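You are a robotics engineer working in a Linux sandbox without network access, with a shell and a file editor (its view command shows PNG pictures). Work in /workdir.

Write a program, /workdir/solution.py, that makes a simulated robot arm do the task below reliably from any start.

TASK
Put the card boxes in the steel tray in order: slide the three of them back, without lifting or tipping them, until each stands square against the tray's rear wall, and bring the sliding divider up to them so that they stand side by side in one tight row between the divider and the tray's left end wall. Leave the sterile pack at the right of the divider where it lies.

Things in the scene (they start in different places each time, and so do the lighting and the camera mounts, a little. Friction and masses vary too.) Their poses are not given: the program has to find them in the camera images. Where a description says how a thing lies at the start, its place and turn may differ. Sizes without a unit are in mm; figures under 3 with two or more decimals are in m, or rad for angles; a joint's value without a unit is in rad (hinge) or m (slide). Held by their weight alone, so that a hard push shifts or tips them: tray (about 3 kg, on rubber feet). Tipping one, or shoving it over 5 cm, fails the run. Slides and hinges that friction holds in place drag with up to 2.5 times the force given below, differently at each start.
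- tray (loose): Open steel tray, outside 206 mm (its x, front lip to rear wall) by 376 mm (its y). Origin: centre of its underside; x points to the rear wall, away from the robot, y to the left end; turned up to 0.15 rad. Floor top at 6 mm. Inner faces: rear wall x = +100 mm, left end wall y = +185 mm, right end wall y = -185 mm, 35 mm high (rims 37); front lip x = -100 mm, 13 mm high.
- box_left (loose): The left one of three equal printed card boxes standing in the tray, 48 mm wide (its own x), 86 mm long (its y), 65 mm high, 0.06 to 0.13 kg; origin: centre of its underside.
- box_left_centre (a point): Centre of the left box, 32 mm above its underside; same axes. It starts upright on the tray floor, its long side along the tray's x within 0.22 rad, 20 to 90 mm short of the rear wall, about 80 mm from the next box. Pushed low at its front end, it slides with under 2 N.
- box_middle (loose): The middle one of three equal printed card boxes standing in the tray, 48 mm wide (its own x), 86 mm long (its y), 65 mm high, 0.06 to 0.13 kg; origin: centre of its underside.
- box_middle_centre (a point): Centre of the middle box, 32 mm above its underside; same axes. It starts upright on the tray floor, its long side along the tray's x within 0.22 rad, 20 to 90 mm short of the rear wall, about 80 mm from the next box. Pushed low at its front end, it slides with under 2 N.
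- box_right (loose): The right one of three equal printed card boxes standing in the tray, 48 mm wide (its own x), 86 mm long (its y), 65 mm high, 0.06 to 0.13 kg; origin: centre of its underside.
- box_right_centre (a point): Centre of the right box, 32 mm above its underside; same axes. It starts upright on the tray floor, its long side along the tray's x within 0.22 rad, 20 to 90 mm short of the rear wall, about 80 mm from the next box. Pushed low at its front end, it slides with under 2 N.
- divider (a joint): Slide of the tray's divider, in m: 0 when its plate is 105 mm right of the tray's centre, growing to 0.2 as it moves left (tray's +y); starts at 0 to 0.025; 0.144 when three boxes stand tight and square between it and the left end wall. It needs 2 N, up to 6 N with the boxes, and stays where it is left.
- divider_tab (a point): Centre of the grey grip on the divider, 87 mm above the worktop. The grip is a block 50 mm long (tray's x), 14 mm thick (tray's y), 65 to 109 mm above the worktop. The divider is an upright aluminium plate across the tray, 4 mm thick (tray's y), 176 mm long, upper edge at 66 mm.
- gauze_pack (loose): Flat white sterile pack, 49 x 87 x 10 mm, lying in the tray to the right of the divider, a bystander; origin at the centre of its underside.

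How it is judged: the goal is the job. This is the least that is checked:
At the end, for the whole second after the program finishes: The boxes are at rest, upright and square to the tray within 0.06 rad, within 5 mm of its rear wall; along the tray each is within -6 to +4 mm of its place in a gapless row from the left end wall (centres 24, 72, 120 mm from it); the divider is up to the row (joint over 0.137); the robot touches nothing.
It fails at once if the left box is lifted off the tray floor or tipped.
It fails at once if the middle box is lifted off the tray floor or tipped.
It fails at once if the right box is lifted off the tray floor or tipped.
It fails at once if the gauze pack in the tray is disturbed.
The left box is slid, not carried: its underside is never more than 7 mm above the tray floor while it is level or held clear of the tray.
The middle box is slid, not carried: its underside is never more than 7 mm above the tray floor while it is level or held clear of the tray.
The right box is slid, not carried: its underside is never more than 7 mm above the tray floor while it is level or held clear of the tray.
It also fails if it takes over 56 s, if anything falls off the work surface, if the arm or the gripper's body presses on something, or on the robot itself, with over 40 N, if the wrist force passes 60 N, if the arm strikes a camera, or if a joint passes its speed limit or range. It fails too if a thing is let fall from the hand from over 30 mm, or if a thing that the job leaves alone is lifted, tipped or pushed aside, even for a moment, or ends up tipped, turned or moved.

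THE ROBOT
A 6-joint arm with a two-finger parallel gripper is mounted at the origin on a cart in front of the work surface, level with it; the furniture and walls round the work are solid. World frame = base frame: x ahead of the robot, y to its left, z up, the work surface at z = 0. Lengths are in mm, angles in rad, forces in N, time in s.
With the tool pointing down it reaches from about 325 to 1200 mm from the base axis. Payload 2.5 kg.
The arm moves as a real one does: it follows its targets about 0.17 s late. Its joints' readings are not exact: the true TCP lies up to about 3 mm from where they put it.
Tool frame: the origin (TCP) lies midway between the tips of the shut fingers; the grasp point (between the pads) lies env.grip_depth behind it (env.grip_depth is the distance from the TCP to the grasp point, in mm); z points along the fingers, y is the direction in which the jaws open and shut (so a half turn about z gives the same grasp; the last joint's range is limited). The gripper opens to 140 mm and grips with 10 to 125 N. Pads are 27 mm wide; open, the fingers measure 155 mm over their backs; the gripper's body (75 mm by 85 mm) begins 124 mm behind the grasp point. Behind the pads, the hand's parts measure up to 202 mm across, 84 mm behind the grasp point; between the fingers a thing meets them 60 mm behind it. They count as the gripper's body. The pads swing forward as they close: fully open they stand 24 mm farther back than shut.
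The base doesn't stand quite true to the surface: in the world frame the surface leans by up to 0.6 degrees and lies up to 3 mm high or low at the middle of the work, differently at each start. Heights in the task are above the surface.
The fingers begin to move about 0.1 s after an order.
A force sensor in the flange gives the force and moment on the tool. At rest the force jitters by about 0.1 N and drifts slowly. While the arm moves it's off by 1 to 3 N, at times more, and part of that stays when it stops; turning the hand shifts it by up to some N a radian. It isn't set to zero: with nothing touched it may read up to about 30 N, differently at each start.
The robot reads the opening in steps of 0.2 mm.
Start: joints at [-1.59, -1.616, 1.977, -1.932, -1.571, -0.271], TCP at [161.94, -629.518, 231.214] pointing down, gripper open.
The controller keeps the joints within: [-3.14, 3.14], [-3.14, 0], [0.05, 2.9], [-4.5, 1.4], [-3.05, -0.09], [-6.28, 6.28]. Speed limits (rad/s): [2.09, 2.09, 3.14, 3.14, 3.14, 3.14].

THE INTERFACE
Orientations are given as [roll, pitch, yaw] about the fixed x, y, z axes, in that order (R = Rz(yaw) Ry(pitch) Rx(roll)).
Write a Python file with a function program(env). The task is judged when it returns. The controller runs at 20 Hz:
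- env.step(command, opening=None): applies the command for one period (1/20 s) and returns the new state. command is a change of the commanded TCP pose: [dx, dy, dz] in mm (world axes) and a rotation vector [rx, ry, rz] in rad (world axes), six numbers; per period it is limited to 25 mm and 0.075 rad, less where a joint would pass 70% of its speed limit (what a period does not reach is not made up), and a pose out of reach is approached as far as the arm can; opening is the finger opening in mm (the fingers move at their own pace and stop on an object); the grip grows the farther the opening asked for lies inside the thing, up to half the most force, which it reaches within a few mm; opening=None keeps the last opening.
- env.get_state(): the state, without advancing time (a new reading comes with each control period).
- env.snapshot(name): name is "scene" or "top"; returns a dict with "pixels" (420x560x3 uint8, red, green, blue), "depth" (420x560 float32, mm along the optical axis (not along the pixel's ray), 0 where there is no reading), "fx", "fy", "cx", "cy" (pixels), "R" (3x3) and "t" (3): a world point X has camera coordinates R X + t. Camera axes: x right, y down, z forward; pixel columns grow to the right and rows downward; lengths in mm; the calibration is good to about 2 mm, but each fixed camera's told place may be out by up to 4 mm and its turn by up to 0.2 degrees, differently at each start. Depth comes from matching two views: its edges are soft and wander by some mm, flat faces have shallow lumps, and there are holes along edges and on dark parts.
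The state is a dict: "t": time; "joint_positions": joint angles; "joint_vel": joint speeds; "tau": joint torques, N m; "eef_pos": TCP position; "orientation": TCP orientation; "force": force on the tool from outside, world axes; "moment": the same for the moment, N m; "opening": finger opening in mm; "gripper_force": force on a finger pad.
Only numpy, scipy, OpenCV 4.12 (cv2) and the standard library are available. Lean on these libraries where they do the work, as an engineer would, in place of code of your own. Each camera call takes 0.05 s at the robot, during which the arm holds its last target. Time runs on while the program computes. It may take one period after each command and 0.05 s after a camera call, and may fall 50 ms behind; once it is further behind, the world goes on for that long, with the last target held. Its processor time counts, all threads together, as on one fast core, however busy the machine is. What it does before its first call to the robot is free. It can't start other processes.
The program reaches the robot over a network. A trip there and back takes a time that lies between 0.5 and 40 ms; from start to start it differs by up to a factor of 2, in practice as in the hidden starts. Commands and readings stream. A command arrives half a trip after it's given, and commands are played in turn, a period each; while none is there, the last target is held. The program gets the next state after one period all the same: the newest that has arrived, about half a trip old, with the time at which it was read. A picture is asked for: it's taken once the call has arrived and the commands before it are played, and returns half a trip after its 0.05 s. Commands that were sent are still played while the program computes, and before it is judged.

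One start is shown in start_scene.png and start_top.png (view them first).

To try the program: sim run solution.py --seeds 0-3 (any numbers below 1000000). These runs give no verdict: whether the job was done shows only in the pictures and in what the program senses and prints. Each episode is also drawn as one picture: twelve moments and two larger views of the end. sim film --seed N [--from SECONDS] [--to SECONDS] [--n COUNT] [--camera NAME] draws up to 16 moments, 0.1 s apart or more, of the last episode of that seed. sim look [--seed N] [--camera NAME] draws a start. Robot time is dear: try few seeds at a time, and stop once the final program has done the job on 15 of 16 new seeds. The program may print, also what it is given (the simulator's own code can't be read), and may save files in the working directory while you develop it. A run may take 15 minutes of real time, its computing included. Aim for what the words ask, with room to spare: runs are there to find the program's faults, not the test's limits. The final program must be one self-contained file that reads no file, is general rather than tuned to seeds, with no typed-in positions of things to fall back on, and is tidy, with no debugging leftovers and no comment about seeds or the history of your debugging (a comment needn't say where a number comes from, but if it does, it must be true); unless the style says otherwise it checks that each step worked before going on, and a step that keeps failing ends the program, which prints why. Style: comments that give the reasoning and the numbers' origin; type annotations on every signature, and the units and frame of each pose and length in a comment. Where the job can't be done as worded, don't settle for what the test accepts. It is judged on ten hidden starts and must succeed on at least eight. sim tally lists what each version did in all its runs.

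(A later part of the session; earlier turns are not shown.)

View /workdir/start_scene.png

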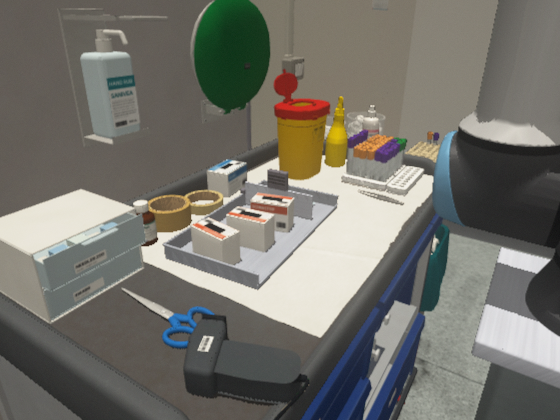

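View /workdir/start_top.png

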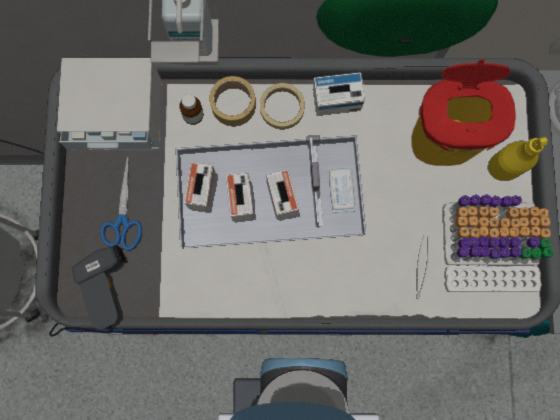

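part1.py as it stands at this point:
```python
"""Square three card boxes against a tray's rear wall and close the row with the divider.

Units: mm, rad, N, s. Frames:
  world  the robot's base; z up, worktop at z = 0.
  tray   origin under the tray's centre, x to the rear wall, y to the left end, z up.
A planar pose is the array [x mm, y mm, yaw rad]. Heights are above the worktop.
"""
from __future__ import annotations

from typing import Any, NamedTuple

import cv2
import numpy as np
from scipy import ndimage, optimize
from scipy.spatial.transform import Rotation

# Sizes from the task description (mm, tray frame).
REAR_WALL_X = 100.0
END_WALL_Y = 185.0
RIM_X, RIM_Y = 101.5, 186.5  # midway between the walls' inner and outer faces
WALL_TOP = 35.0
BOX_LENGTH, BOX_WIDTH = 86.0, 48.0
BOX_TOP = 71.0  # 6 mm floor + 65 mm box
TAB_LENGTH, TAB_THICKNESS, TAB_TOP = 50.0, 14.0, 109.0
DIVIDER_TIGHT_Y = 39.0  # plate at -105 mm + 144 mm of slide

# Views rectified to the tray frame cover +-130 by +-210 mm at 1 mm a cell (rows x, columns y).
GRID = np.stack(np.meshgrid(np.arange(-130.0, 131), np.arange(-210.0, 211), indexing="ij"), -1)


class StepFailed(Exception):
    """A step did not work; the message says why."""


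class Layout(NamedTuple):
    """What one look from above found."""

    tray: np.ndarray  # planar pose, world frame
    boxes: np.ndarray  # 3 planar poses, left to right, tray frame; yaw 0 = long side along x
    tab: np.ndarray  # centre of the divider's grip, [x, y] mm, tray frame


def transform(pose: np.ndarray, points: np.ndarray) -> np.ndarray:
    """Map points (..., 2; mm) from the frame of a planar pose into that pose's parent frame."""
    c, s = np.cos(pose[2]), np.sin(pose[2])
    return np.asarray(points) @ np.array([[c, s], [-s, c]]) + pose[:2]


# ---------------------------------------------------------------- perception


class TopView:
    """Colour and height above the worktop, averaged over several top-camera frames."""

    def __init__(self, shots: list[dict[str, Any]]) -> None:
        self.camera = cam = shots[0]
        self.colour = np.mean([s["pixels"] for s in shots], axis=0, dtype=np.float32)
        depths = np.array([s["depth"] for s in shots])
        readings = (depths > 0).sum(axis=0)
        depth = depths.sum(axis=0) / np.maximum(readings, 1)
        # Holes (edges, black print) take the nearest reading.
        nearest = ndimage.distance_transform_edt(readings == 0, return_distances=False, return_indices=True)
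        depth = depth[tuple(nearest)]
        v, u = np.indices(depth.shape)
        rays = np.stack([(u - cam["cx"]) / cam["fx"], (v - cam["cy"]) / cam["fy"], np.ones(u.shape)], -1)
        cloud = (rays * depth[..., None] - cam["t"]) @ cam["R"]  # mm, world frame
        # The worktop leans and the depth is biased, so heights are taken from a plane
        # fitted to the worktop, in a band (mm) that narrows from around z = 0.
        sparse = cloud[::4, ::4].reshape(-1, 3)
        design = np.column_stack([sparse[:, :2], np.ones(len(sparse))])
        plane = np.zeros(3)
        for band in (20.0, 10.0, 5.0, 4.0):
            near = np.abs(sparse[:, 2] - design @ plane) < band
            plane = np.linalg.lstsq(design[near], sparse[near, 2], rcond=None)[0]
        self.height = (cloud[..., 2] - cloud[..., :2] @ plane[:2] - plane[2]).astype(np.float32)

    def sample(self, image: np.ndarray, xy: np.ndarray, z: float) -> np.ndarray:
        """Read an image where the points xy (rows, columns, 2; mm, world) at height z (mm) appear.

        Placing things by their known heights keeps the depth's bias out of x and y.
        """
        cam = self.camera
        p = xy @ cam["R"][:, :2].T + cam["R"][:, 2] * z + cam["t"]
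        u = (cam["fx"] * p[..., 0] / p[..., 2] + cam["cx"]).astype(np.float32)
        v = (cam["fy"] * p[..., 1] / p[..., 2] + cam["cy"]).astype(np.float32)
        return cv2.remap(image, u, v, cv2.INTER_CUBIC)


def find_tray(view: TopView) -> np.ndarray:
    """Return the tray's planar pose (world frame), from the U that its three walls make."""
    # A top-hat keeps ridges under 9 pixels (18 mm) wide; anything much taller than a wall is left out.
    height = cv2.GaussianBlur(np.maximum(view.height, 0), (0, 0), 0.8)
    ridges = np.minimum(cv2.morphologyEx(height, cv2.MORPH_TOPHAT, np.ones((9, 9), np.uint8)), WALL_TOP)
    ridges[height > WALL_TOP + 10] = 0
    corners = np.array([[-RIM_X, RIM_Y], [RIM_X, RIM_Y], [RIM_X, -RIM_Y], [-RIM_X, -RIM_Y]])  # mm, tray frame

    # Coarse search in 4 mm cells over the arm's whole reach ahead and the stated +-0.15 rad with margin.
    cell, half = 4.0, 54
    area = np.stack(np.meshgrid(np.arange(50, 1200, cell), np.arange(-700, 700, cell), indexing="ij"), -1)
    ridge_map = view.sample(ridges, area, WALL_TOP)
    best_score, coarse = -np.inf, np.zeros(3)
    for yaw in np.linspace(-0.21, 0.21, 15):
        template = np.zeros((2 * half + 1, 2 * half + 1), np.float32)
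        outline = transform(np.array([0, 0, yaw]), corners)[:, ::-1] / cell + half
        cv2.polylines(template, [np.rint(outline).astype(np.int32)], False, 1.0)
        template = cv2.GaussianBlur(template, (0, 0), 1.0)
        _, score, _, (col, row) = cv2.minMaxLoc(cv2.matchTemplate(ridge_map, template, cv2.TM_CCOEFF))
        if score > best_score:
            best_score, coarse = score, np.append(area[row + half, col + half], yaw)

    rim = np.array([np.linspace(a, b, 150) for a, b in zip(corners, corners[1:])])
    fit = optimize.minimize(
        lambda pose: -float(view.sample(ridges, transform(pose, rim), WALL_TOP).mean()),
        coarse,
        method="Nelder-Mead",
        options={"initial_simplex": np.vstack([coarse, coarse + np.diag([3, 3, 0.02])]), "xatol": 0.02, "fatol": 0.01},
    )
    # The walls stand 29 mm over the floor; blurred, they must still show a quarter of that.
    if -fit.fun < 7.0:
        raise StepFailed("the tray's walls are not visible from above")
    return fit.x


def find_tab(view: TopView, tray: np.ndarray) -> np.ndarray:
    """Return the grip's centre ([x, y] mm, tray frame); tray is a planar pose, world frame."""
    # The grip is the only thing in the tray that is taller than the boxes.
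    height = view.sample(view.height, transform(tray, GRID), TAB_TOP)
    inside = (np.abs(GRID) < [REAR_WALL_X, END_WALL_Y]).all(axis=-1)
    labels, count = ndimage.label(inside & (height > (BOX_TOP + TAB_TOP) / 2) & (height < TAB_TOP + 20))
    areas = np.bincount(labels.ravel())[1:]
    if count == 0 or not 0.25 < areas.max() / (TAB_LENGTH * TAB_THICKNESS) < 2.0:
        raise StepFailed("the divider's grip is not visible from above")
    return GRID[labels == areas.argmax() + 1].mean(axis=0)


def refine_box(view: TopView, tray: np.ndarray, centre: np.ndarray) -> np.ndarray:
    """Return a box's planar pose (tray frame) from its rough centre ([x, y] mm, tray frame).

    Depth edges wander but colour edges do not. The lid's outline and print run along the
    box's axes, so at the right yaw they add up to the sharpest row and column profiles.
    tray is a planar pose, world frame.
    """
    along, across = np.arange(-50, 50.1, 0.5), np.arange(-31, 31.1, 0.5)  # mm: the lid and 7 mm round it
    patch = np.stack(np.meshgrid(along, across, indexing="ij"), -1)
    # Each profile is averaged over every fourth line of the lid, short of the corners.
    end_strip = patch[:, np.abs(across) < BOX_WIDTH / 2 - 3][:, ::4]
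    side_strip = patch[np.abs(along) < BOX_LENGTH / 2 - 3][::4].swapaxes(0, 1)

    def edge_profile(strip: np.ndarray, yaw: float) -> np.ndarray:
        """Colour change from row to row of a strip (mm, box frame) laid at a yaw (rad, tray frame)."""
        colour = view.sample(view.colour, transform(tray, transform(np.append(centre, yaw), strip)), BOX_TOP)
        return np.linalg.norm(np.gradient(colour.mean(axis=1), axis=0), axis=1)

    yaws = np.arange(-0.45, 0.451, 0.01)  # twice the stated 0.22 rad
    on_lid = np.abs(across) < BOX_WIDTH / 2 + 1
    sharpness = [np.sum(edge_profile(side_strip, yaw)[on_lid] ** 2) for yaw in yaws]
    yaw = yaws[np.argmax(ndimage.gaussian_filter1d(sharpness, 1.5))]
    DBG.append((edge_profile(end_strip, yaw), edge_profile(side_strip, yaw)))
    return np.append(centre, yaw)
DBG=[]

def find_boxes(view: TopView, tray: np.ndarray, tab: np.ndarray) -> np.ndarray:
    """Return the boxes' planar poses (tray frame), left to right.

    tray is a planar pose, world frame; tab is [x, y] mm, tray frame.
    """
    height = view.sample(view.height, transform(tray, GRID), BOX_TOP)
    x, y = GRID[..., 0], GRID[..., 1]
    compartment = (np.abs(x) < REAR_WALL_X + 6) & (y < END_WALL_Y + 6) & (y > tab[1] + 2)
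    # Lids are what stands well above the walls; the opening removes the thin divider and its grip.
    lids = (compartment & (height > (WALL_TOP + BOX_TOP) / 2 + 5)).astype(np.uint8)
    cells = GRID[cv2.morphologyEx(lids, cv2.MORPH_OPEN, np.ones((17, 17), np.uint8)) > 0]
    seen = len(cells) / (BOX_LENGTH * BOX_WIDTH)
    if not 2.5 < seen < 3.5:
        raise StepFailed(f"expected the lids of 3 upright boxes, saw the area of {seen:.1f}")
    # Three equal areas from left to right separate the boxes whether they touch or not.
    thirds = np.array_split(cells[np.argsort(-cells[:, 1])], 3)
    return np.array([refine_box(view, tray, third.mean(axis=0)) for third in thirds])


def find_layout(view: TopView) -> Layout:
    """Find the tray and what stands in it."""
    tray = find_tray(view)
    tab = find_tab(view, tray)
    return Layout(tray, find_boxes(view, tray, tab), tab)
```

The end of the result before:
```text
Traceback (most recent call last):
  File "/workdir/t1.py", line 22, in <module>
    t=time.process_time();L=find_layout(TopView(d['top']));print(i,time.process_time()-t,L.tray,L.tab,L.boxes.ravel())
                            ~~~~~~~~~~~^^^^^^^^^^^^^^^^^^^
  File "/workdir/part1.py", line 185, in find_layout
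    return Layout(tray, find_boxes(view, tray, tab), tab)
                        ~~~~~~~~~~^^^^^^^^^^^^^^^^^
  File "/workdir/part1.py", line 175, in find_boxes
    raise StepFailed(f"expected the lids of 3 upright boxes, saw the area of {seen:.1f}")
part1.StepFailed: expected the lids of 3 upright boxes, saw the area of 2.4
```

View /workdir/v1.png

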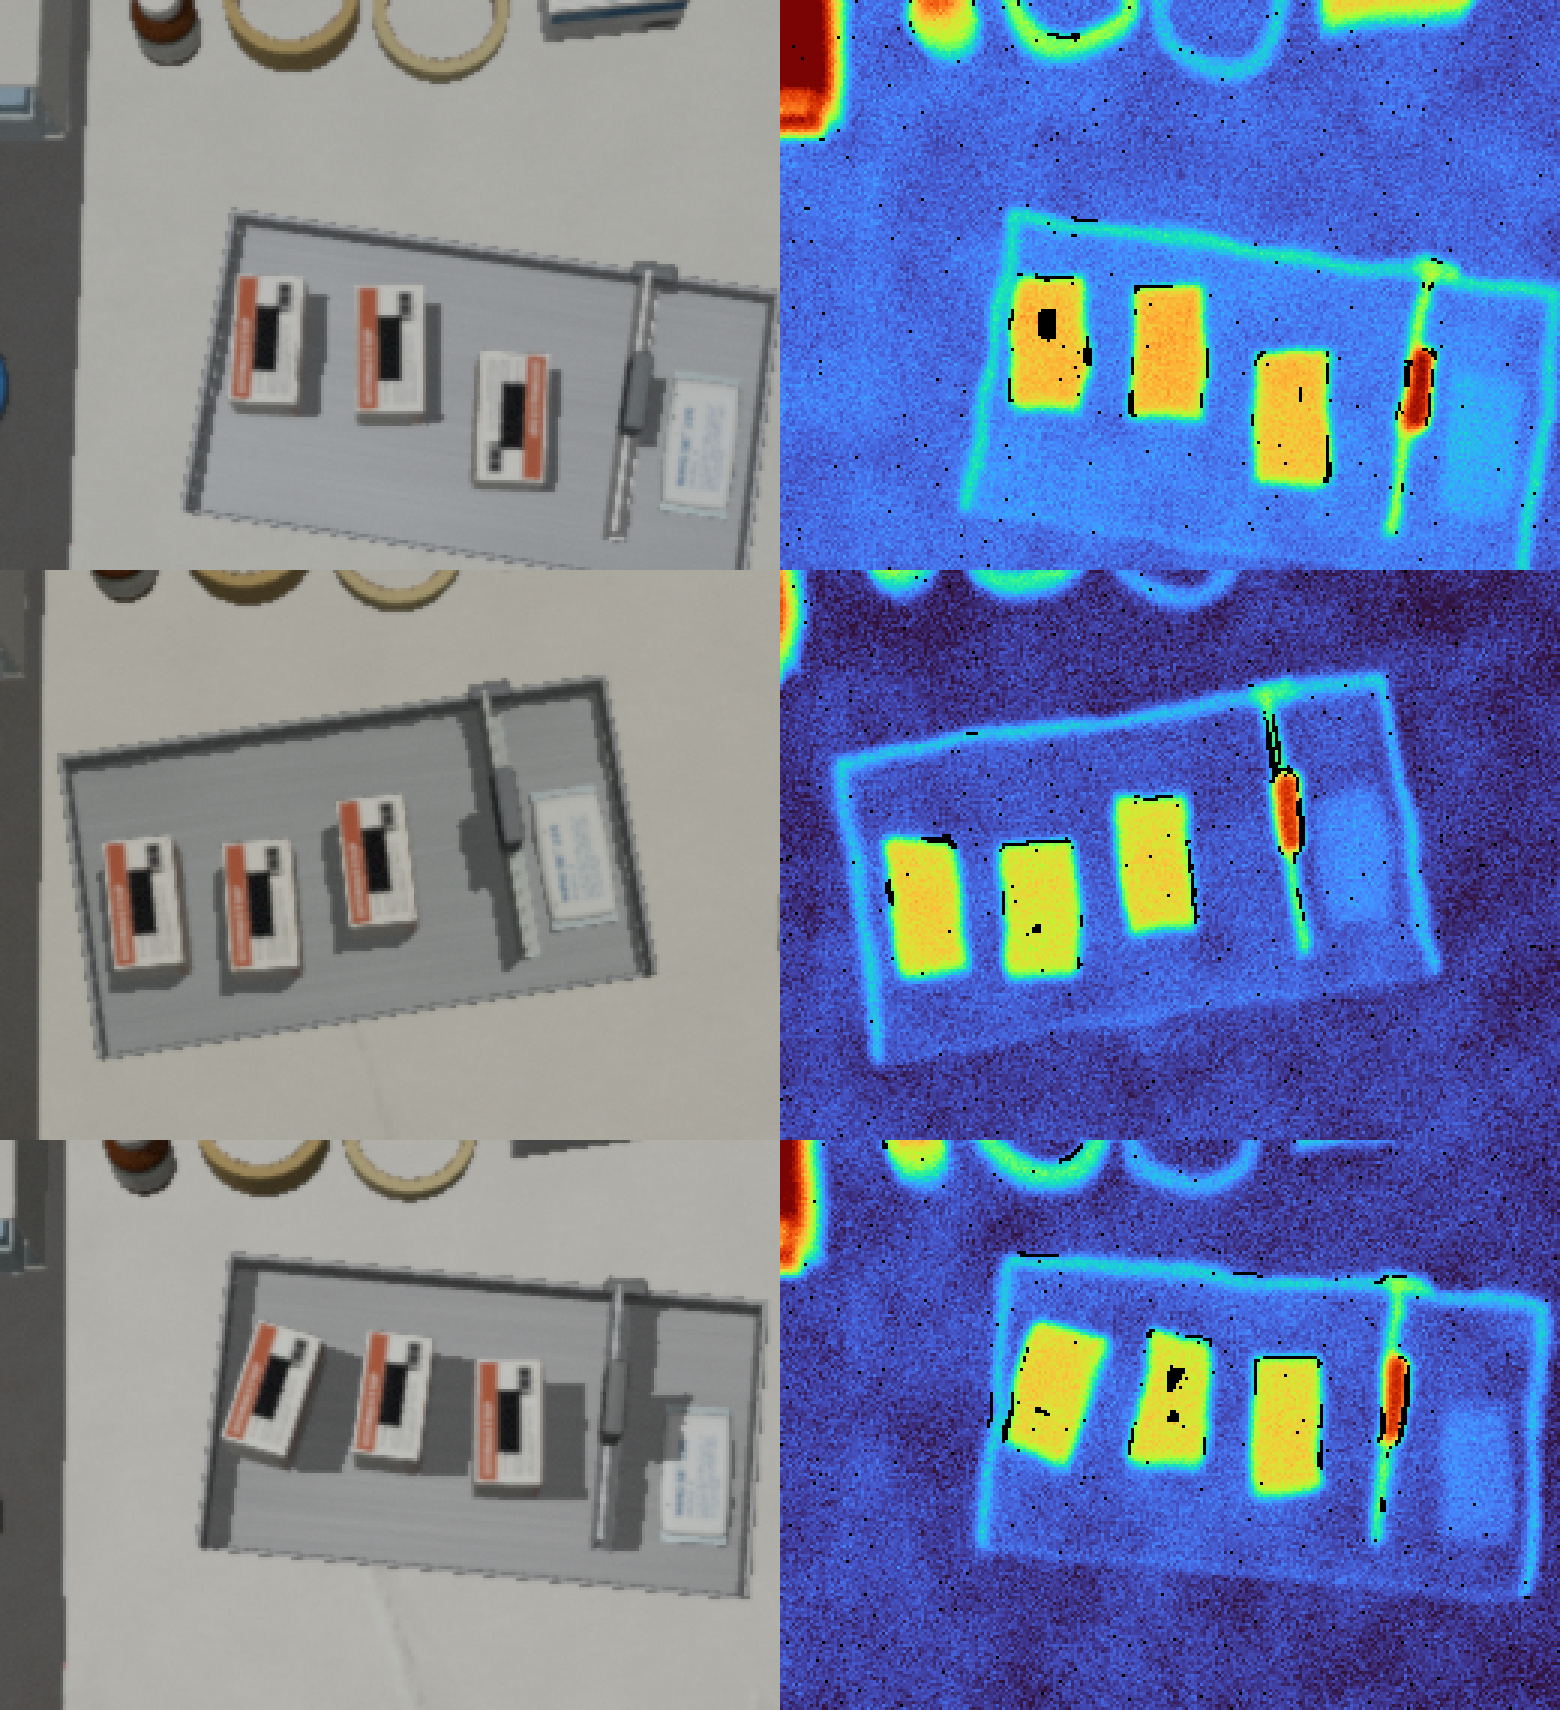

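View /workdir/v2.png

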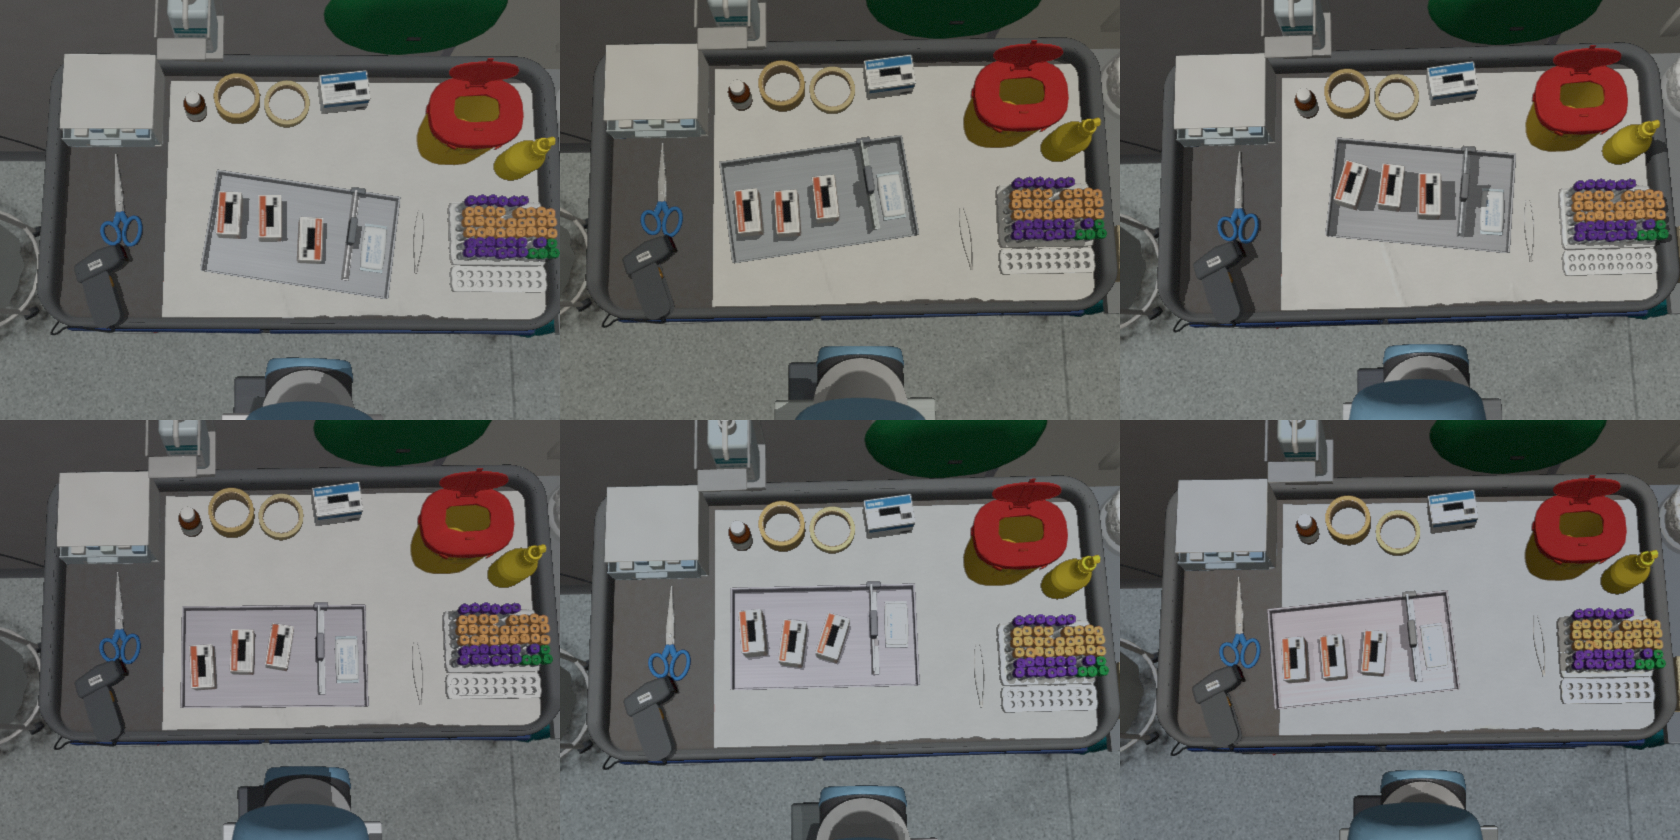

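```bash
cd /workdir; sed -i 's|(height > (WALL_TOP + BOX_TOP) / 2 + 5)|(height > WALL_TOP + 12)|' part1.py; rm v1.png v2.png; python3 t1.py
```

View /workdir/v1.png

View /workdir/v2.png

```text
0 0.28999719300000004 [508.066   3.607  -0.149] [ 10.246 -95.366] [ 13.024 146.983   0.1    17.657  67.723   0.15  -12.537 -19.103   0.1  ]
     [(-41.0, 21), (39.5, 7), (-21.5, 21), (21.0, 17)]
     [(-40.0, 21), (45.5, 10), (-24.0, 25), (19.5, 12)]
     [(-42.0, 21), (43.0, 8), (-20.0, 17), (22.0, 21)]
    [ 0.314 -0.306  0.003] [-0.184 -0.104] [-0.988 -0.616  0.     0.032 -1.59   0.    -1.082 -0.804  0.   ]
    [ 0.202  0.401 -0.005] [-0.976 -0.35 ] [ 0.082 -0.477  0.    -0.876  0.567  0.01   0.843  0.818  0.01 ]
1 0.30221794599999985 [548.603  70.168   0.135] [   7.56  -102.163] [-12.24  138.208  -0.04  -22.945  65.154  -0.08   -6.596 -13.087  -0.04 ]
     [(-39.0, 22), (46.0, 12), (-19.5, 22), (26.0, 21)]
     [(-41.5, 24), (43.0, 12), (-22.0, 22), (23.5, 19)]
     [(-40.5, 23), (44.5, 12), (-22.5, 18), (22.0, 21)]
    [0.415 0.629 0.003] [-1.202 -0.294] [-0.589 -0.276 -0.01  -1.598 -0.362  0.    -0.053  0.7   -0.01 ]
    [ 0.283 -0.155  0.003] [-0.986 -0.277] [-0.061 -1.434 -0.01  -0.536 -0.076  0.    -0.868 -0.201 -0.01 ]
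2 0.28657063299999974 [570.147 -11.025  -0.113] [  9.405 -82.708] [  3.559 145.026  -0.2     3.91   64.483  -0.04   -6.765 -13.956   0.07 ]
     [(-40.5, 24), (44.5, 10), (-22.5, 27), (23.5, 25)]
     [(-39.0, 24), (46.0, 10), (-24.0, 26), (21.5, 22)]
     [(-40.0, 23), (45.0, 8), (-24.0, 21), (21.0, 17)]
    [ 0.206 -0.082 -0.   ] [-0.541 -0.786] [-0.517  0.255  0.    -1.321  0.567  0.    -0.765 -0.703  0.   ]
    [-0.185  0.289  0.002] [-1.294  0.375] [ 1.474 -0.228 -0.01   0.262 -1.317 -0.01  -0.463 -0.31   0.   ]
3 0.30710948000000027 [484.361  48.825  -0.001] [  6.796 -90.59 ] [-25.318 142.349   0.06    0.736  67.997  -0.03   15.041  -9.236  -0.18 ]
     [(-41.5, 24), (44.0, 5), (-28.5, 23), (20.5, 17)]
     [(-42.5, 15), (43.5, 6), (-27.0, 24), (20.0, 2)]
     [(-42.0, 23), (38.5, 5), (-24.5, 15), (20.0, 5)]
    [-0.313 -0.18   0.001] [0.424 0.599] [-0.267 -0.564  0.     1.461 -2.602  0.    -0.169  0.034  0.   ]
    [ 0.157 -0.113 -0.003] [ 0.405 -1.086] [-2.042  0.063  0.    -1.474  1.153  0.01  -0.929 -0.816  0.   ]
4 0.293981574 [550.695  56.788  -0.001] [  8.69  -95.062] [  6.785 142.219   0.08  -18.754  65.327  -0.16   -7.529 -17.489  -0.33 ]
     [(-41.0, 24), (38.5, 5), (-22.5, 25), (20.0, 16)]
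     [(-38.5, 21), (46.5, 6), (-25.0, 25), (19.5, 5)]
     [(-41.0, 24), (38.5, 5), (-22.0, 26), (20.5, 16)]
    [-0.089 -0.742 -0.002] [0.941 0.788] [ 0.064  0.772  0.    -0.106  1.562  0.     1.303  1.221  0.   ]
    [-0.217  0.053  0.003] [-0.089 -0.083] [ 0.203  0.011 -0.01   1.688  0.347  0.    -1.177 -0.267 -0.01 ]
5 0.29912443200000016 [509.176 108.269   0.092] [   8.089 -103.096] [-10.886 136.911  -0.03  -13.878  60.945   0.    -12.944 -21.824  -0.19 ]
     [(-40.0, 24), (39.5, 6), (-22.0, 25), (21.0, 15)]
     [(-48.0, 25), (38.5, 5), (-23.5, 26), (21.5, 16)]
     [(-42.0, 25), (40.0, 6), (-23.5, 22), (21.5, 15)]
    [-0.065 -0.164  0.004] [-1.15  -1.354] [ 1.089 -0.828  0.    -1.231 -2.297  0.     1.027 -0.186  0.   ]
    [ 0.157  0.589 -0.004] [0.17  1.031] [-0.69  -0.343  0.01  -0.689 -0.9    0.    -0.216 -1.349  0.01 ]
850  107  132  131  133  247  424  427  427  431  432  430  427  454  498  501  495  449  431  330  267  289  289  281    0    0    0    0
800  123  135  133  137  132  423  425  425  425  427   26  414  449  496  497  444  408  272  269   84   47   77    0   82  120  123  122
750  123  136  136  133  130  425  429  426   51   27   27   68   64   54  191  262  276  270  228  189   74   80  162  158  133   82   76
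700  123  134  133  133  132  423  428  427   10   30   26    8   12    8   21  206  206  206  202  179  181  162   55   50   79   96   92
650   59  112  124  123  111   19   23   24   29   31   53   33   26   48   35  204  205  205  200  203  178   54   78  136  136   81   81
600   57   10   11   17   36   35   33   32   30   41   59   87   74   34   28   13   56  113  110   95   49   30   81  101   87   55    0
550   56   14   17   21   36   71   69   76   75   78  110   94   72   13   11    6  126  126  127  115   94   71   60   53   31   17    0
500   58   11   46   48   35   76   78   82   77   77  109   50   33   11    4   10  104  107  106  103   98   78   18   16   15   13    0
450   57   52   56   55   35   76   75   77   79   75   59   51   31   14    5    9  103  102  103  101   99   37   25   19   18   49   46
400   56   52   52   45   35   26   16   16   16   15   14   14   11    7    8    9   22   23   23   18   49   36   26   20   21   16    0
350   46   31   51   49   13   12   15   14   11   15    9   11    9    8    9   12    6  141    9   21   33  142   86    0    0    0   95
300    0   23   48   44   14   12   13   15   12   13  233  216  204   37   22    8    8    7    5  467    0    0  332  479  323  372    0
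250    0    0    0    0    0    0    0    0  816  844  846  817  451  360  323    0  458  461    0    0    0    0    0    0    0    0    0
```

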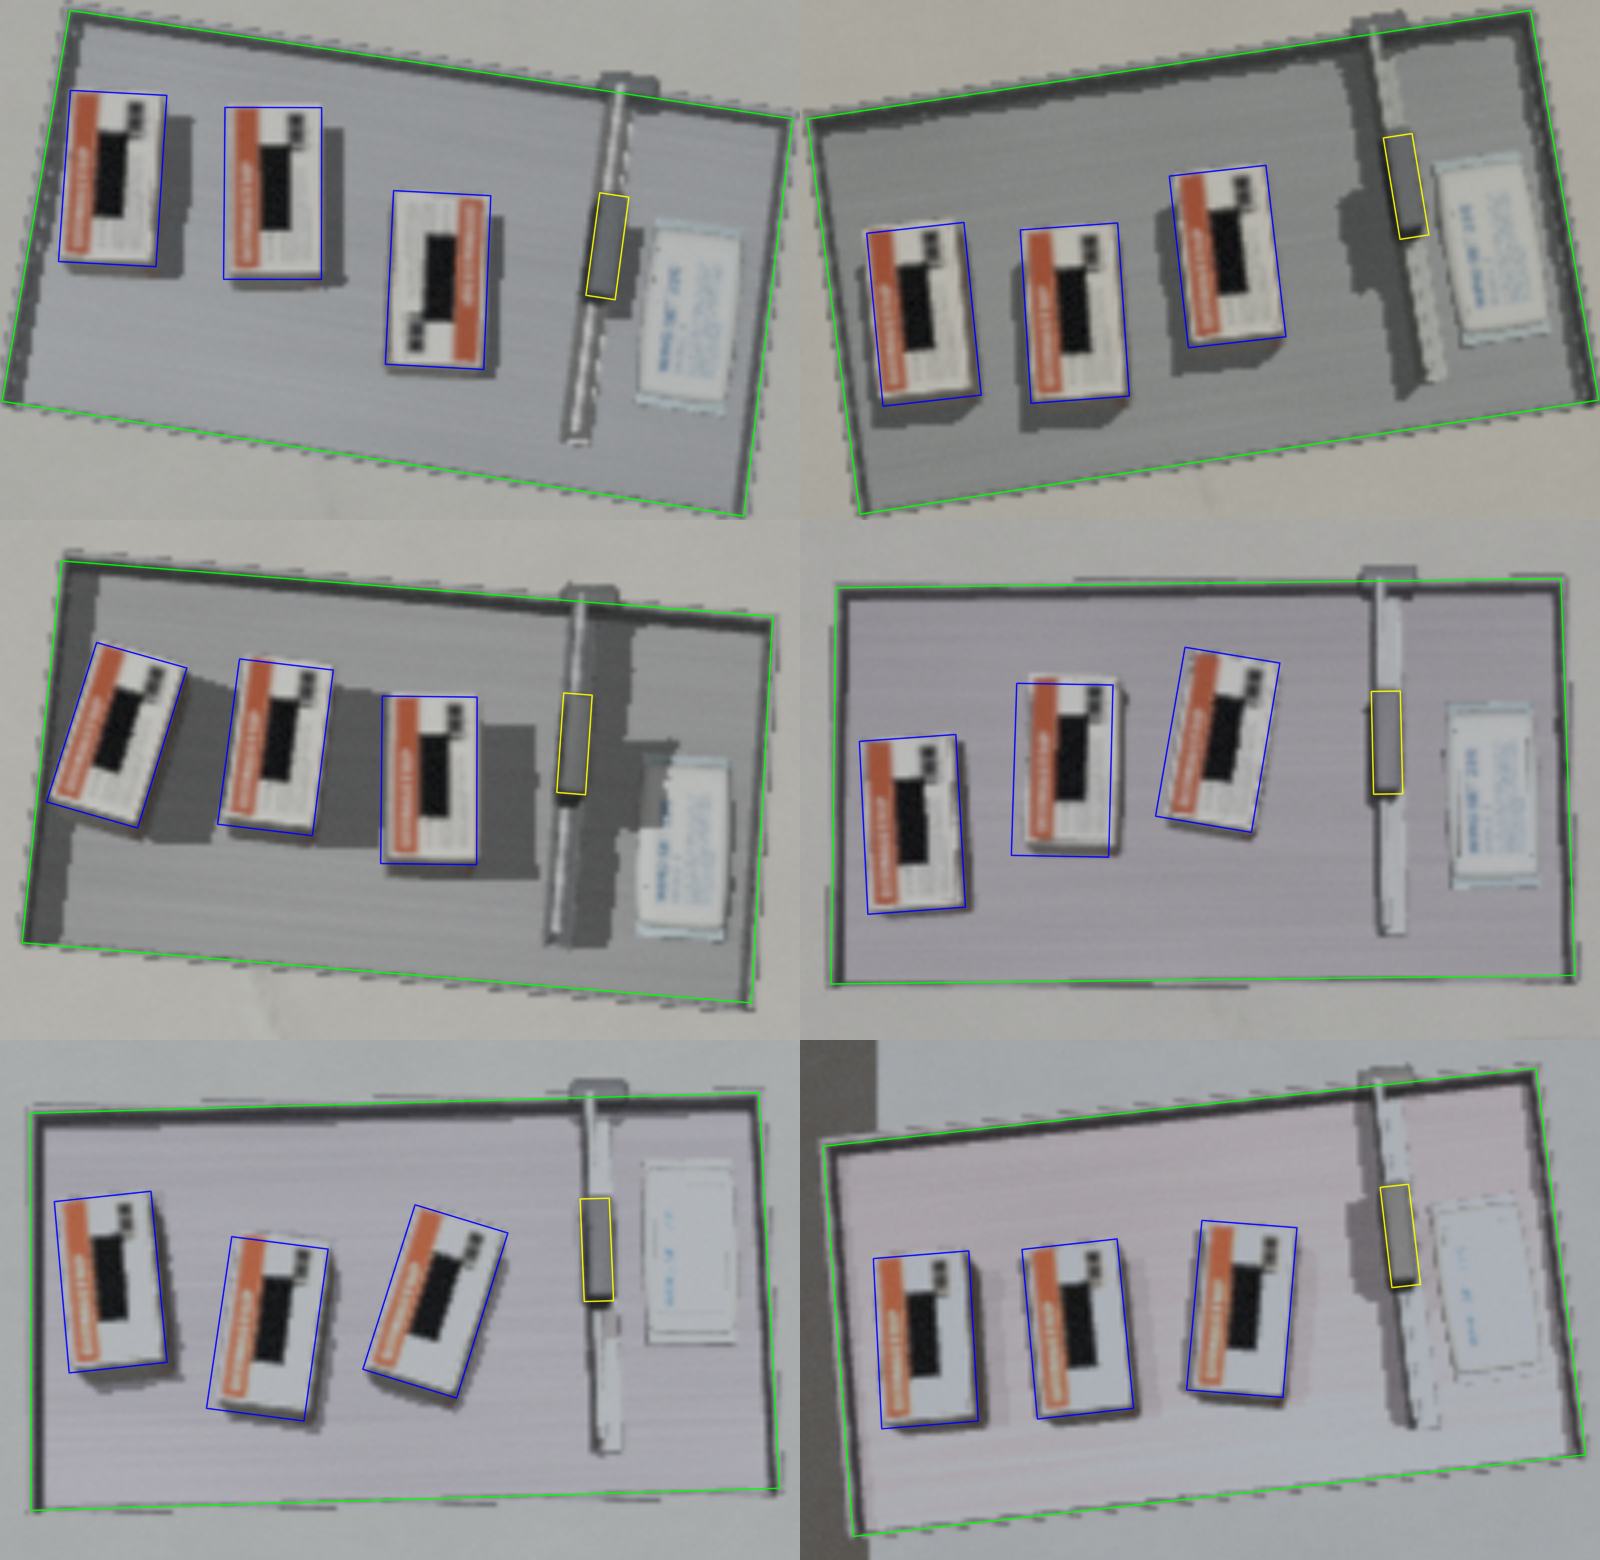

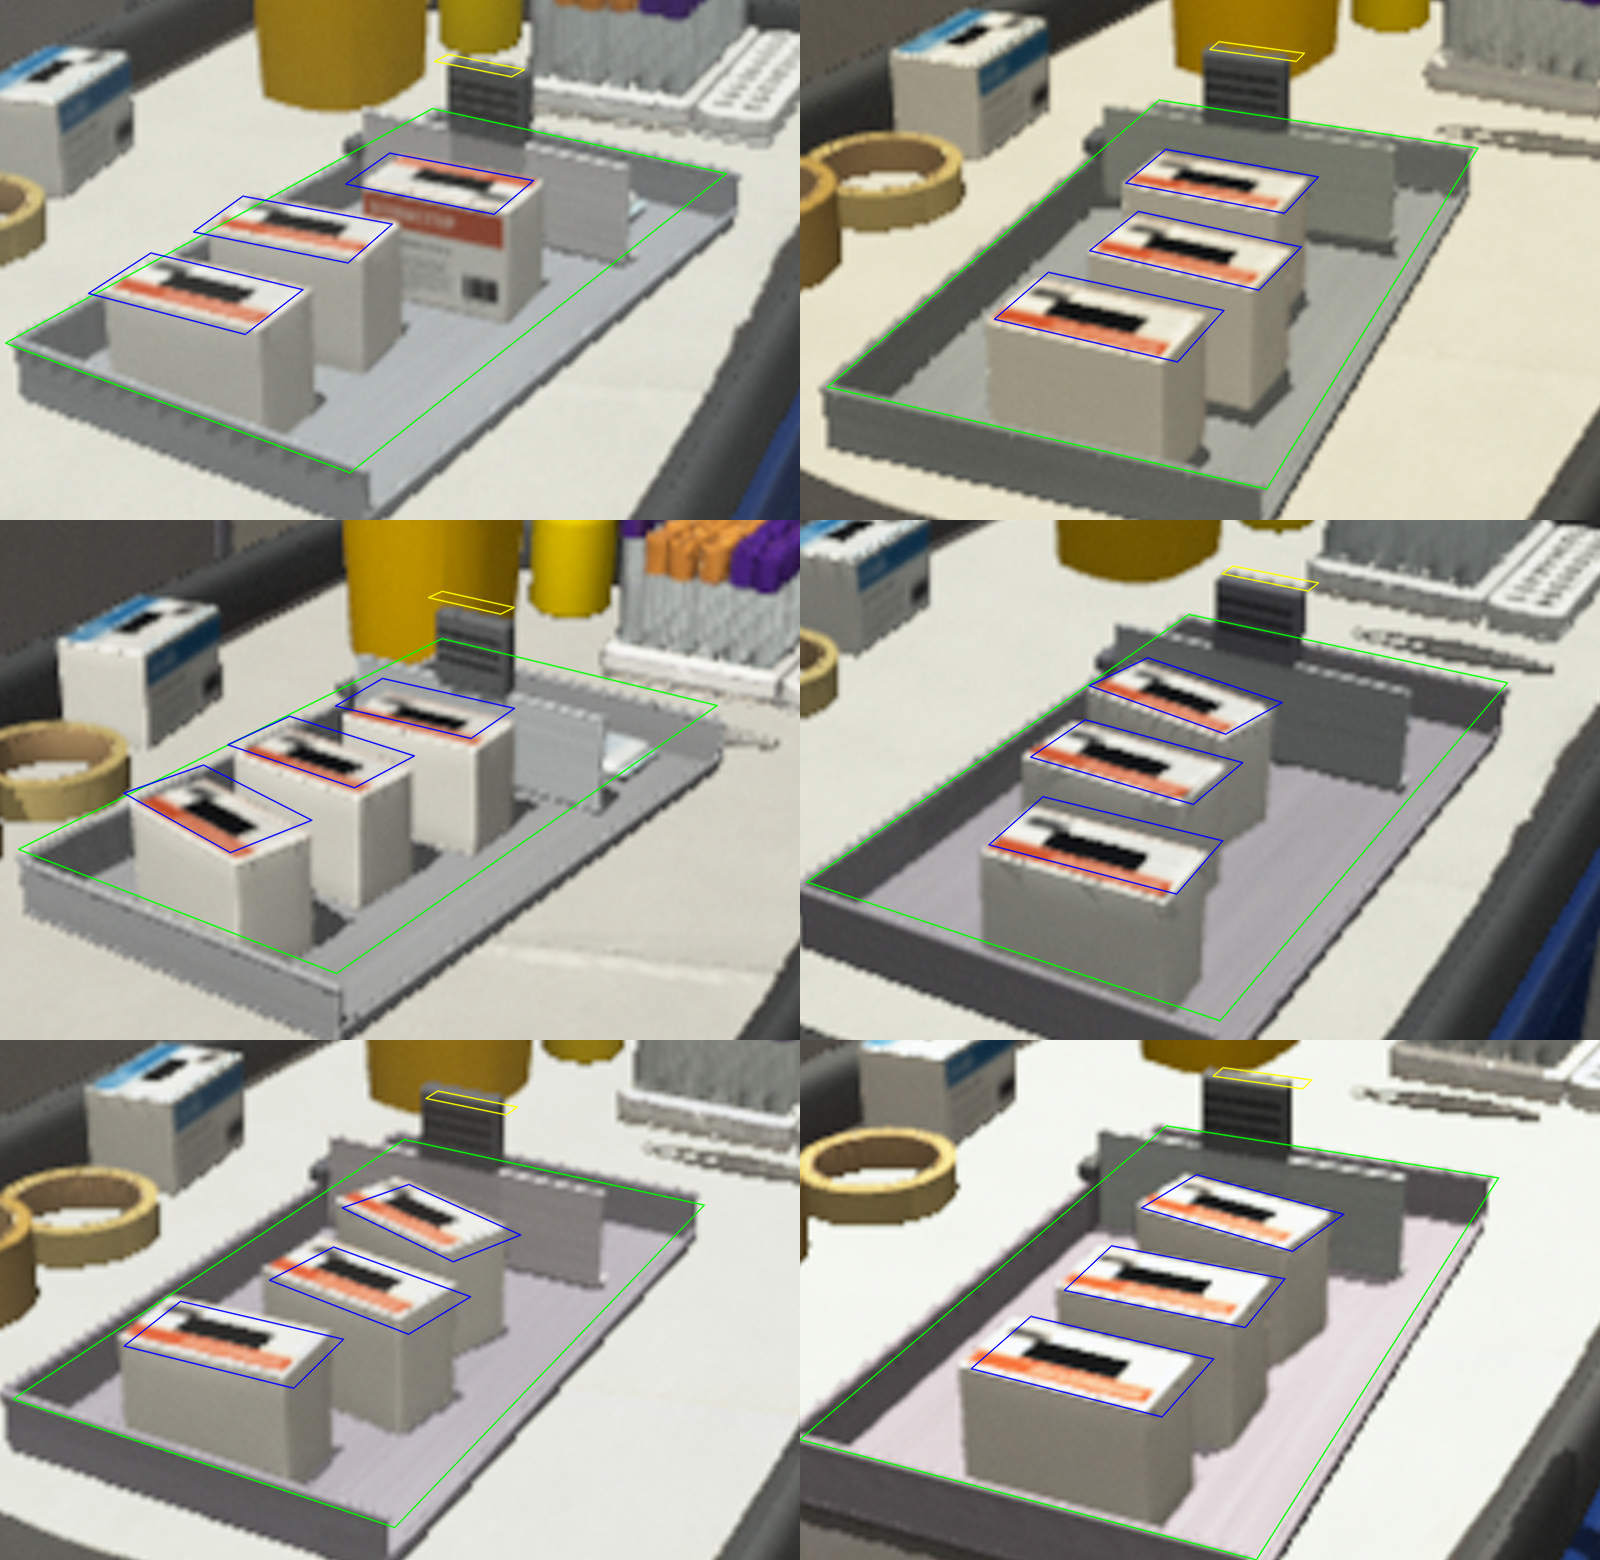

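```bash
cd /workdir; cat > t2.py <<'E'
import pickle
from part1 import *
al,ac=np.arange(-52,52.1,.25),np.arange(-32,32.1,.25);P=np.stack(np.meshgrid(al,ac,indexing='ij'),-1)
ims=[]
for i in range(6):
    v=TopView(pickle.load(open(f'data/s{i}.pkl','rb'))['top']);L=find_layout(v)
    for b in L.boxes:
        c=v.sample(v.colour,transform(L.tray,transform(b,P)),71)
        f=cv2.blur(c.max(-1),(57,173));f[(abs(P)>7).any(-1)]=999
        o=P.reshape(-1,2)[f.argmin()];print(i,o)
        c=v.sample(v.colour,transform(L.tray,transform(b,P+o)),71)
        r=c[...,0]-c[...,2]
        if r[:,:128].mean()<r[:,128:].mean(): ims.append(c)
m=np.mean(ims[:8],0)
print(np.c_[al[::4],m[::4,60:90,0].mean(1),m[::4,115:140,0].mean(1)].round().astype(int).tolist())
print(np.c_[ac[::4],m[150:260,::4,0].mean(0)].round().astype(int).tolist())
E
python3 t2.py
cat part1.py > exp.py; cat >> exp.py <<'E'
import pickle
def program(env):
    np.set_printoptions(precision=2,suppress=True,linewidth=200)
    L=find_layout(TopView([env.snapshot('top') for _ in range(4)]));print(L)
    s=env.get_state();cmd=np.append(s['eef_pos'],s['orientation'][2]);log=[];shots={}
    def step(p,o=None):
        nonlocal cmd,s
        d=p-cmd;s=env.step([*d[:3],0,0,d[3]],o);cmd=p.copy();log.append((cmd,s))
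    def move(p,T,o=None,w=4):
        a=cmd.copy();n=int(T*20)
        for k in range(1,n+1): step(a+(p-a)*(1-np.cos(np.pi*k/n))/2,o)
        for k in range(w): step(p)
    W=lambda x,y,z:np.array([*transform(L.tray,[x,y]),z,L.tray[2]])
    Rm=Rotation.from_euler('z',L.tray[2]).as_matrix()
    loc=lambda p:(p[:3]-[*L.tray[:2],0])@Rm
    def guard(d,n,thr):
        d=Rm@d;f0=s['force'].copy()
        for k in range(n):
            step(cmd+np.append(d*.4,0));hit=-(s['force']-f0)@d>thr
            if k%3==0 or -(s['force']-f0)@d>thr/2: print(k,loc(cmd),loc(s['eef_pos']),(s['force']-f0)@Rm,s['opening'])
            if hit:break
        for k in range(7): step(cmd);print('h',loc(cmd),loc(s['eef_pos']),(s['force']-f0)@Rm,s['opening'])
    move(np.array([300,-480,300,-1.]),1,24,0)
    b=L.boxes[0];fx,fy=transform(b,[-43,0])
    move(W(fx-32,fy,200),2.3);print(cmd,s['eef_pos'],s['orientation'],s['opening'])
    shots['hi']=[env.snapshot('scene') for _ in range(3)]
    move(W(fx-32,fy,23),1.2);shots['lo']=[env.snapshot('scene') for _ in range(3)]
    f0=s['force'];move(W(-12,b[1],23),2);print('df',(s['force']-f0)@Rm)
    guard([1,0,0],60,4)
    shots['wall']=[env.snapshot('scene') for _ in range(3)]
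    move(W(-25,b[1],23),.6);move(W(-25,153,23),.6)
    guard([0,1,0],60,3)
    move(W(-25,150,23),.5);move(W(-25,150,180),1)
    move(np.array([400,-300,200,L.tray[2]]),2)
    shots['top']=[env.snapshot('top') for _ in range(4)]
    pickle.dump((L.tray,log,shots),open('data/exp.pkl','wb'))
    print(find_layout(TopView(shots['top'])))
E
sim run exp.py --seeds 2; ls pics
```

```text
0 [1.75 1.25]
0 [ 2.5  -1.25]
0 [ 0.75 -0.75]
1 [3.75 3.5 ]
1 [1.  0.5]
1 [ 2.25 -0.75]
2 [2.5 0.5]
2 [ 4.  -1.5]
2 [ 2.25 -2.5 ]
3 [1.25 0.25]
3 [ 5.75 -4.5 ]
3 [ 0.75 -2.75]
4 [1.75 0.  ]
4 [ 4.75 -2.25]
4 [2.  0.5]
5 [2.5  1.25]
5 [ 1.5  -0.75]
5 [ 0.75 -1.25]
[[-52, 99, 100], [-51, 91, 92], [-50, 86, 87], [-49, 85, 86], [-48, 85, 86], [-47, 85, 87], [-46, 86, 88], [-45, 91, 95], [-44, 104, 108], [-43, 126, 133], [-42, 155, 161], [-41, 179, 181], [-40, 187, 187], [-39, 186, 187], [-38, 184, 185], [-37, 181, 183], [-36, 177, 179], [-35, 175, 178], [-34, 174, 178], [-33, 173, 179], [-32, 173, 178], [-31, 173, 177], [-30, 173, 177], [-29, 174, 177], [-28, 174, 178], [-27, 175, 178], [-26, 176, 176], [-25, 176, 175], [-24, 176, 170], [-23, 175, 153], [-22, 174, 120], [-21, 172, 78], [-20, 172, 44], [-19, 171, 25], [-18, 171, 20], [-17, 171, 19], [-16, 172, 20], [-15, 173, 20], [-14, 173, 20], [-13, 173, 20], [-12, 174, 20], [-11, 173, 21], [-10, 173, 21], [-9, 173, 20], [-8, 174, 20], [-7, 176, 20], [-6, 177, 20], [-5, 177, 20], [-4, 176, 20], [-3, 175, 19], [-2, 175, 19], [-1, 175, 19], [0, 175, 19], [1, 176, 19], [2, 176, 19], [3, 177, 19], [4, 178, 19], [5, 179, 19], [6, 178, 19], [7, 178, 20], [8, 178, 20], [9, 179, 21], [10, 181, 20], [11, 183, 20], [12, 185, 20], [13, 186, 20], [14, 186, 19], [15, 185, 19], [16, 181, 19], [17, 170, 19], [18, 150, 21], [19, 135, 31], [20, 133, 55], [21, 135, 89], [22, 128, 131], [23, 118, 165], [24, 111, 185], [25, 107, 188], [26, 104, 187], [27, 103, 187], [28, 106, 186], [29, 113, 186], [30, 115, 186], [31, 114, 186], [32, 109, 186], [33, 104, 186],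 [34, 104, 186], [35, 110, 186], [36, 125, 186], [37, 145, 186], [38, 165, 186], [39, 179, 186], [40, 184, 184], [41, 178, 176], [42, 163, 162], [43, 148, 148], [44, 142, 142], [45, 142, 141], [46, 142, 141], [47, 142, 141], [48, 142, 142], [49, 141, 142], [50, 141, 142], [51, 141, 141], [52, 142, 141]]
[[-32, 101], [-31, 100], [-30, 98], [-29, 97], [-28, 95], [-27, 93], [-26, 91], [-25, 94], [-24, 104], [-23, 125], [-22, 151], [-21, 173], [-20, 183], [-19, 185], [-18, 185], [-17, 183], [-16, 180], [-15, 177], [-14, 176], [-13, 176], [-12, 177], [-11, 176], [-10, 172], [-9, 155], [-8, 121], [-7, 78], [-6, 44], [-5, 25], [-4, 19], [-3, 19], [-2, 20], [-1, 20], [0, 20], [1, 20], [2, 19], [3, 20], [4, 21], [5, 32], [6, 52], [7, 82], [8, 113], [9, 142], [10, 157], [11, 165], [12, 168], [13, 172], [14, 173], [15, 171], [16, 168], [17, 164], [18, 163], [19, 164], [20, 167], [21, 165], [22, 152], [23, 127], [24, 106], [25, 95], [26, 92], [27, 92], [28, 96], [29, 98], [30, 100], [31, 102], [32, 102]]
seed 2: ran (18.94 s, 0.42 s of it while the program computed)
  peaks (forces smoothed over 0.04 s; joint_speed as a share of its limit): {'wrist_N': 24.64, 'joint_speed': 0.49}
  printed:
    Layout(tray=array([570.2 , -10.85,  -0.11]), boxes=array([[  3.52, 145.03,  -0.2 ],
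           [  4.08,  64.95,  -0.04],
           [ -6.96, -14.2 ,   0.07]]), tab=array([  8.7 , -82.74]))
    [517.48 149.75 200.    -0.11] [517.   148.4  200.19] [-3.14  0.   -0.12] 23.976
    df [-1.05  0.09  0.42]
    0 [-11.6  145.03  23.  ] [-12.17 145.05  22.97] [0.22 0.02 0.27] 23.976
    3 [-10.4  145.03  23.  ] [-11.63 145.04  22.96] [ 0.43 -0.14  0.67] 23.976
    6 [ -9.2  145.03  23.  ] [-10.57 145.03  22.96] [0.14 0.08 0.24] 23.976
    9 [ -8.   145.03  23.  ] [ -9.39 145.03  22.96] [0.45 0.02 0.23] 23.976
    12 [ -6.8  145.03  23.  ] [ -8.2  145.03  22.97] [ 0.51 -0.16  0.06] 23.976
    15 [ -5.6  145.03  23.  ] [ -7.   145.03  22.97] [ 0.42 -0.31  0.26] 23.976
    18 [ -4.4  145.03  23.  ] [ -5.8  145.03  22.96] [ 0.46 -0.19  0.34] 23.976
    21 [ -3.2  145.03  23.  ] [ -4.6  145.03  22.96] [ 0.48 -0.08  0.26] 23.976
    24 [ -2.   145.03  23.  ] [ -3.4  145.03  22.97] [ 0.56 -0.41  0.19] 23.976
    27 [ -0.8  145.03  23.  ] [ -2.4  145.04  22.9 ] [-5.6 -0.5  4.7] 23.976
    h [ -0.8  145.03  23.  ] [ -2.31 145.05  22.77] [-9.5  -0.4   7.91] 23.976
    h [ -0.8  145.03  23.  ] [ -2.25 145.06  22.66] [-12.69  -0.59  10.2 ] 23.976
    h [ -0.8  145.03  23.  ] [ -2.23 145.07  22.59] [-14.6   -0.8   11.32] 23.976
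    h [ -0.8  145.03  23.  ] [ -2.21 145.07  22.55] [-15.94  -0.98  13.3 ] 23.976
    h [ -0.8  145.03  23.  ] [ -2.19 145.07  22.55] [-16.91  -1.03  14.18] 23.976
    h [ -0.8  145.03  23.  ] [ -2.18 145.07  22.54] [-17.4   -1.33  14.71] 23.976
    h [ -0.8  145.03  23.  ] [ -2.18 145.08  22.54] [-17.73  -1.36  14.93] 23.976
    0 [-25.  153.4  23. ] [-25.   152.89  23.  ] [-0.05 -0.33  0.05] 23.976
    3 [-25.  154.6  23. ] [-25.   153.46  23.  ] [ 0.37  0.18 -0.31] 23.976
    6 [-25.  155.8  23. ] [-25.   154.51  23.  ] [ 0.35  0.11 -0.01] 23.976
    9 [-25. 157.  23.] [-25.   155.69  23.  ] [ 0.36 -0.09  0.1 ] 23.976
    12 [-25.  158.2  23. ] [-25.   156.88  23.  ] [ 0.46 -0.06 -0.36] 23.976
    15 [-25.  159.4  23. ] [-25.   158.08  22.99] [ 0.57 -0.09 -0.45] 23.976
    18 [-25.  160.6  23. ] [-25.   159.28  23.  ] [ 0.36  0.17 -0.29] 23.976
    21 [-25.  161.8  23. ] [-25.   160.48  23.  ] [ 0.49 -0.26 -0.29] 23.976
    24 [-25. 163.  23.] [-25.   161.68  23.  ] [ 0.08 -0.16 -0.09] 23.976
    25 [-25.  163.4  23. ] [-25.01 162.05  22.99] [ 0.42 -2.58 -0.04] 23.976
    26 [-25.  163.8  23. ] [-25.   162.25  22.99] [-0.16 -5.49  0.48] 23.976
    h [-25.  163.8  23. ] [-25.   162.42  22.98] [-0.82 -8.84  1.57] 23.976
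    h [-25.  163.8  23. ] [-24.99 162.56  22.98] [ -1.25 -11.25   2.14] 23.976
    h [-25.  163.8  23. ] [-24.99 162.63  22.98] [ -1.53 -12.81   2.64] 23.976
    h [-25.  163.8  23. ] [-24.99 162.68  22.97] [ -1.8  -13.66   2.92] 23.976
    h [-25.  163.8  23. ] [-24.98 162.71  22.98] [ -1.74 -14.15   3.24] 23.976
    h [-25.  163.8  23. ] [-24.99 162.72  22.97] [ -1.71 -14.58   3.35] 23.976
    h [-25.  163.8  23. ] [-24.98 162.73  22.97] [ -1.82 -14.39   3.2 ] 23.976
    Layout(tray=array([569.79, -10.71,  -0.12]), boxes=array([[ 54.91, 146.19,   0.01],
           [  6.3 ,  64.59,  -0.04],
           [ -6.14, -13.86,   0.07]]), tab=array([ 10.67, -83.03]))
seed 2 drawn, picture: /workdir/pics/film_7_2.png
1 run
film_7_2.png
```

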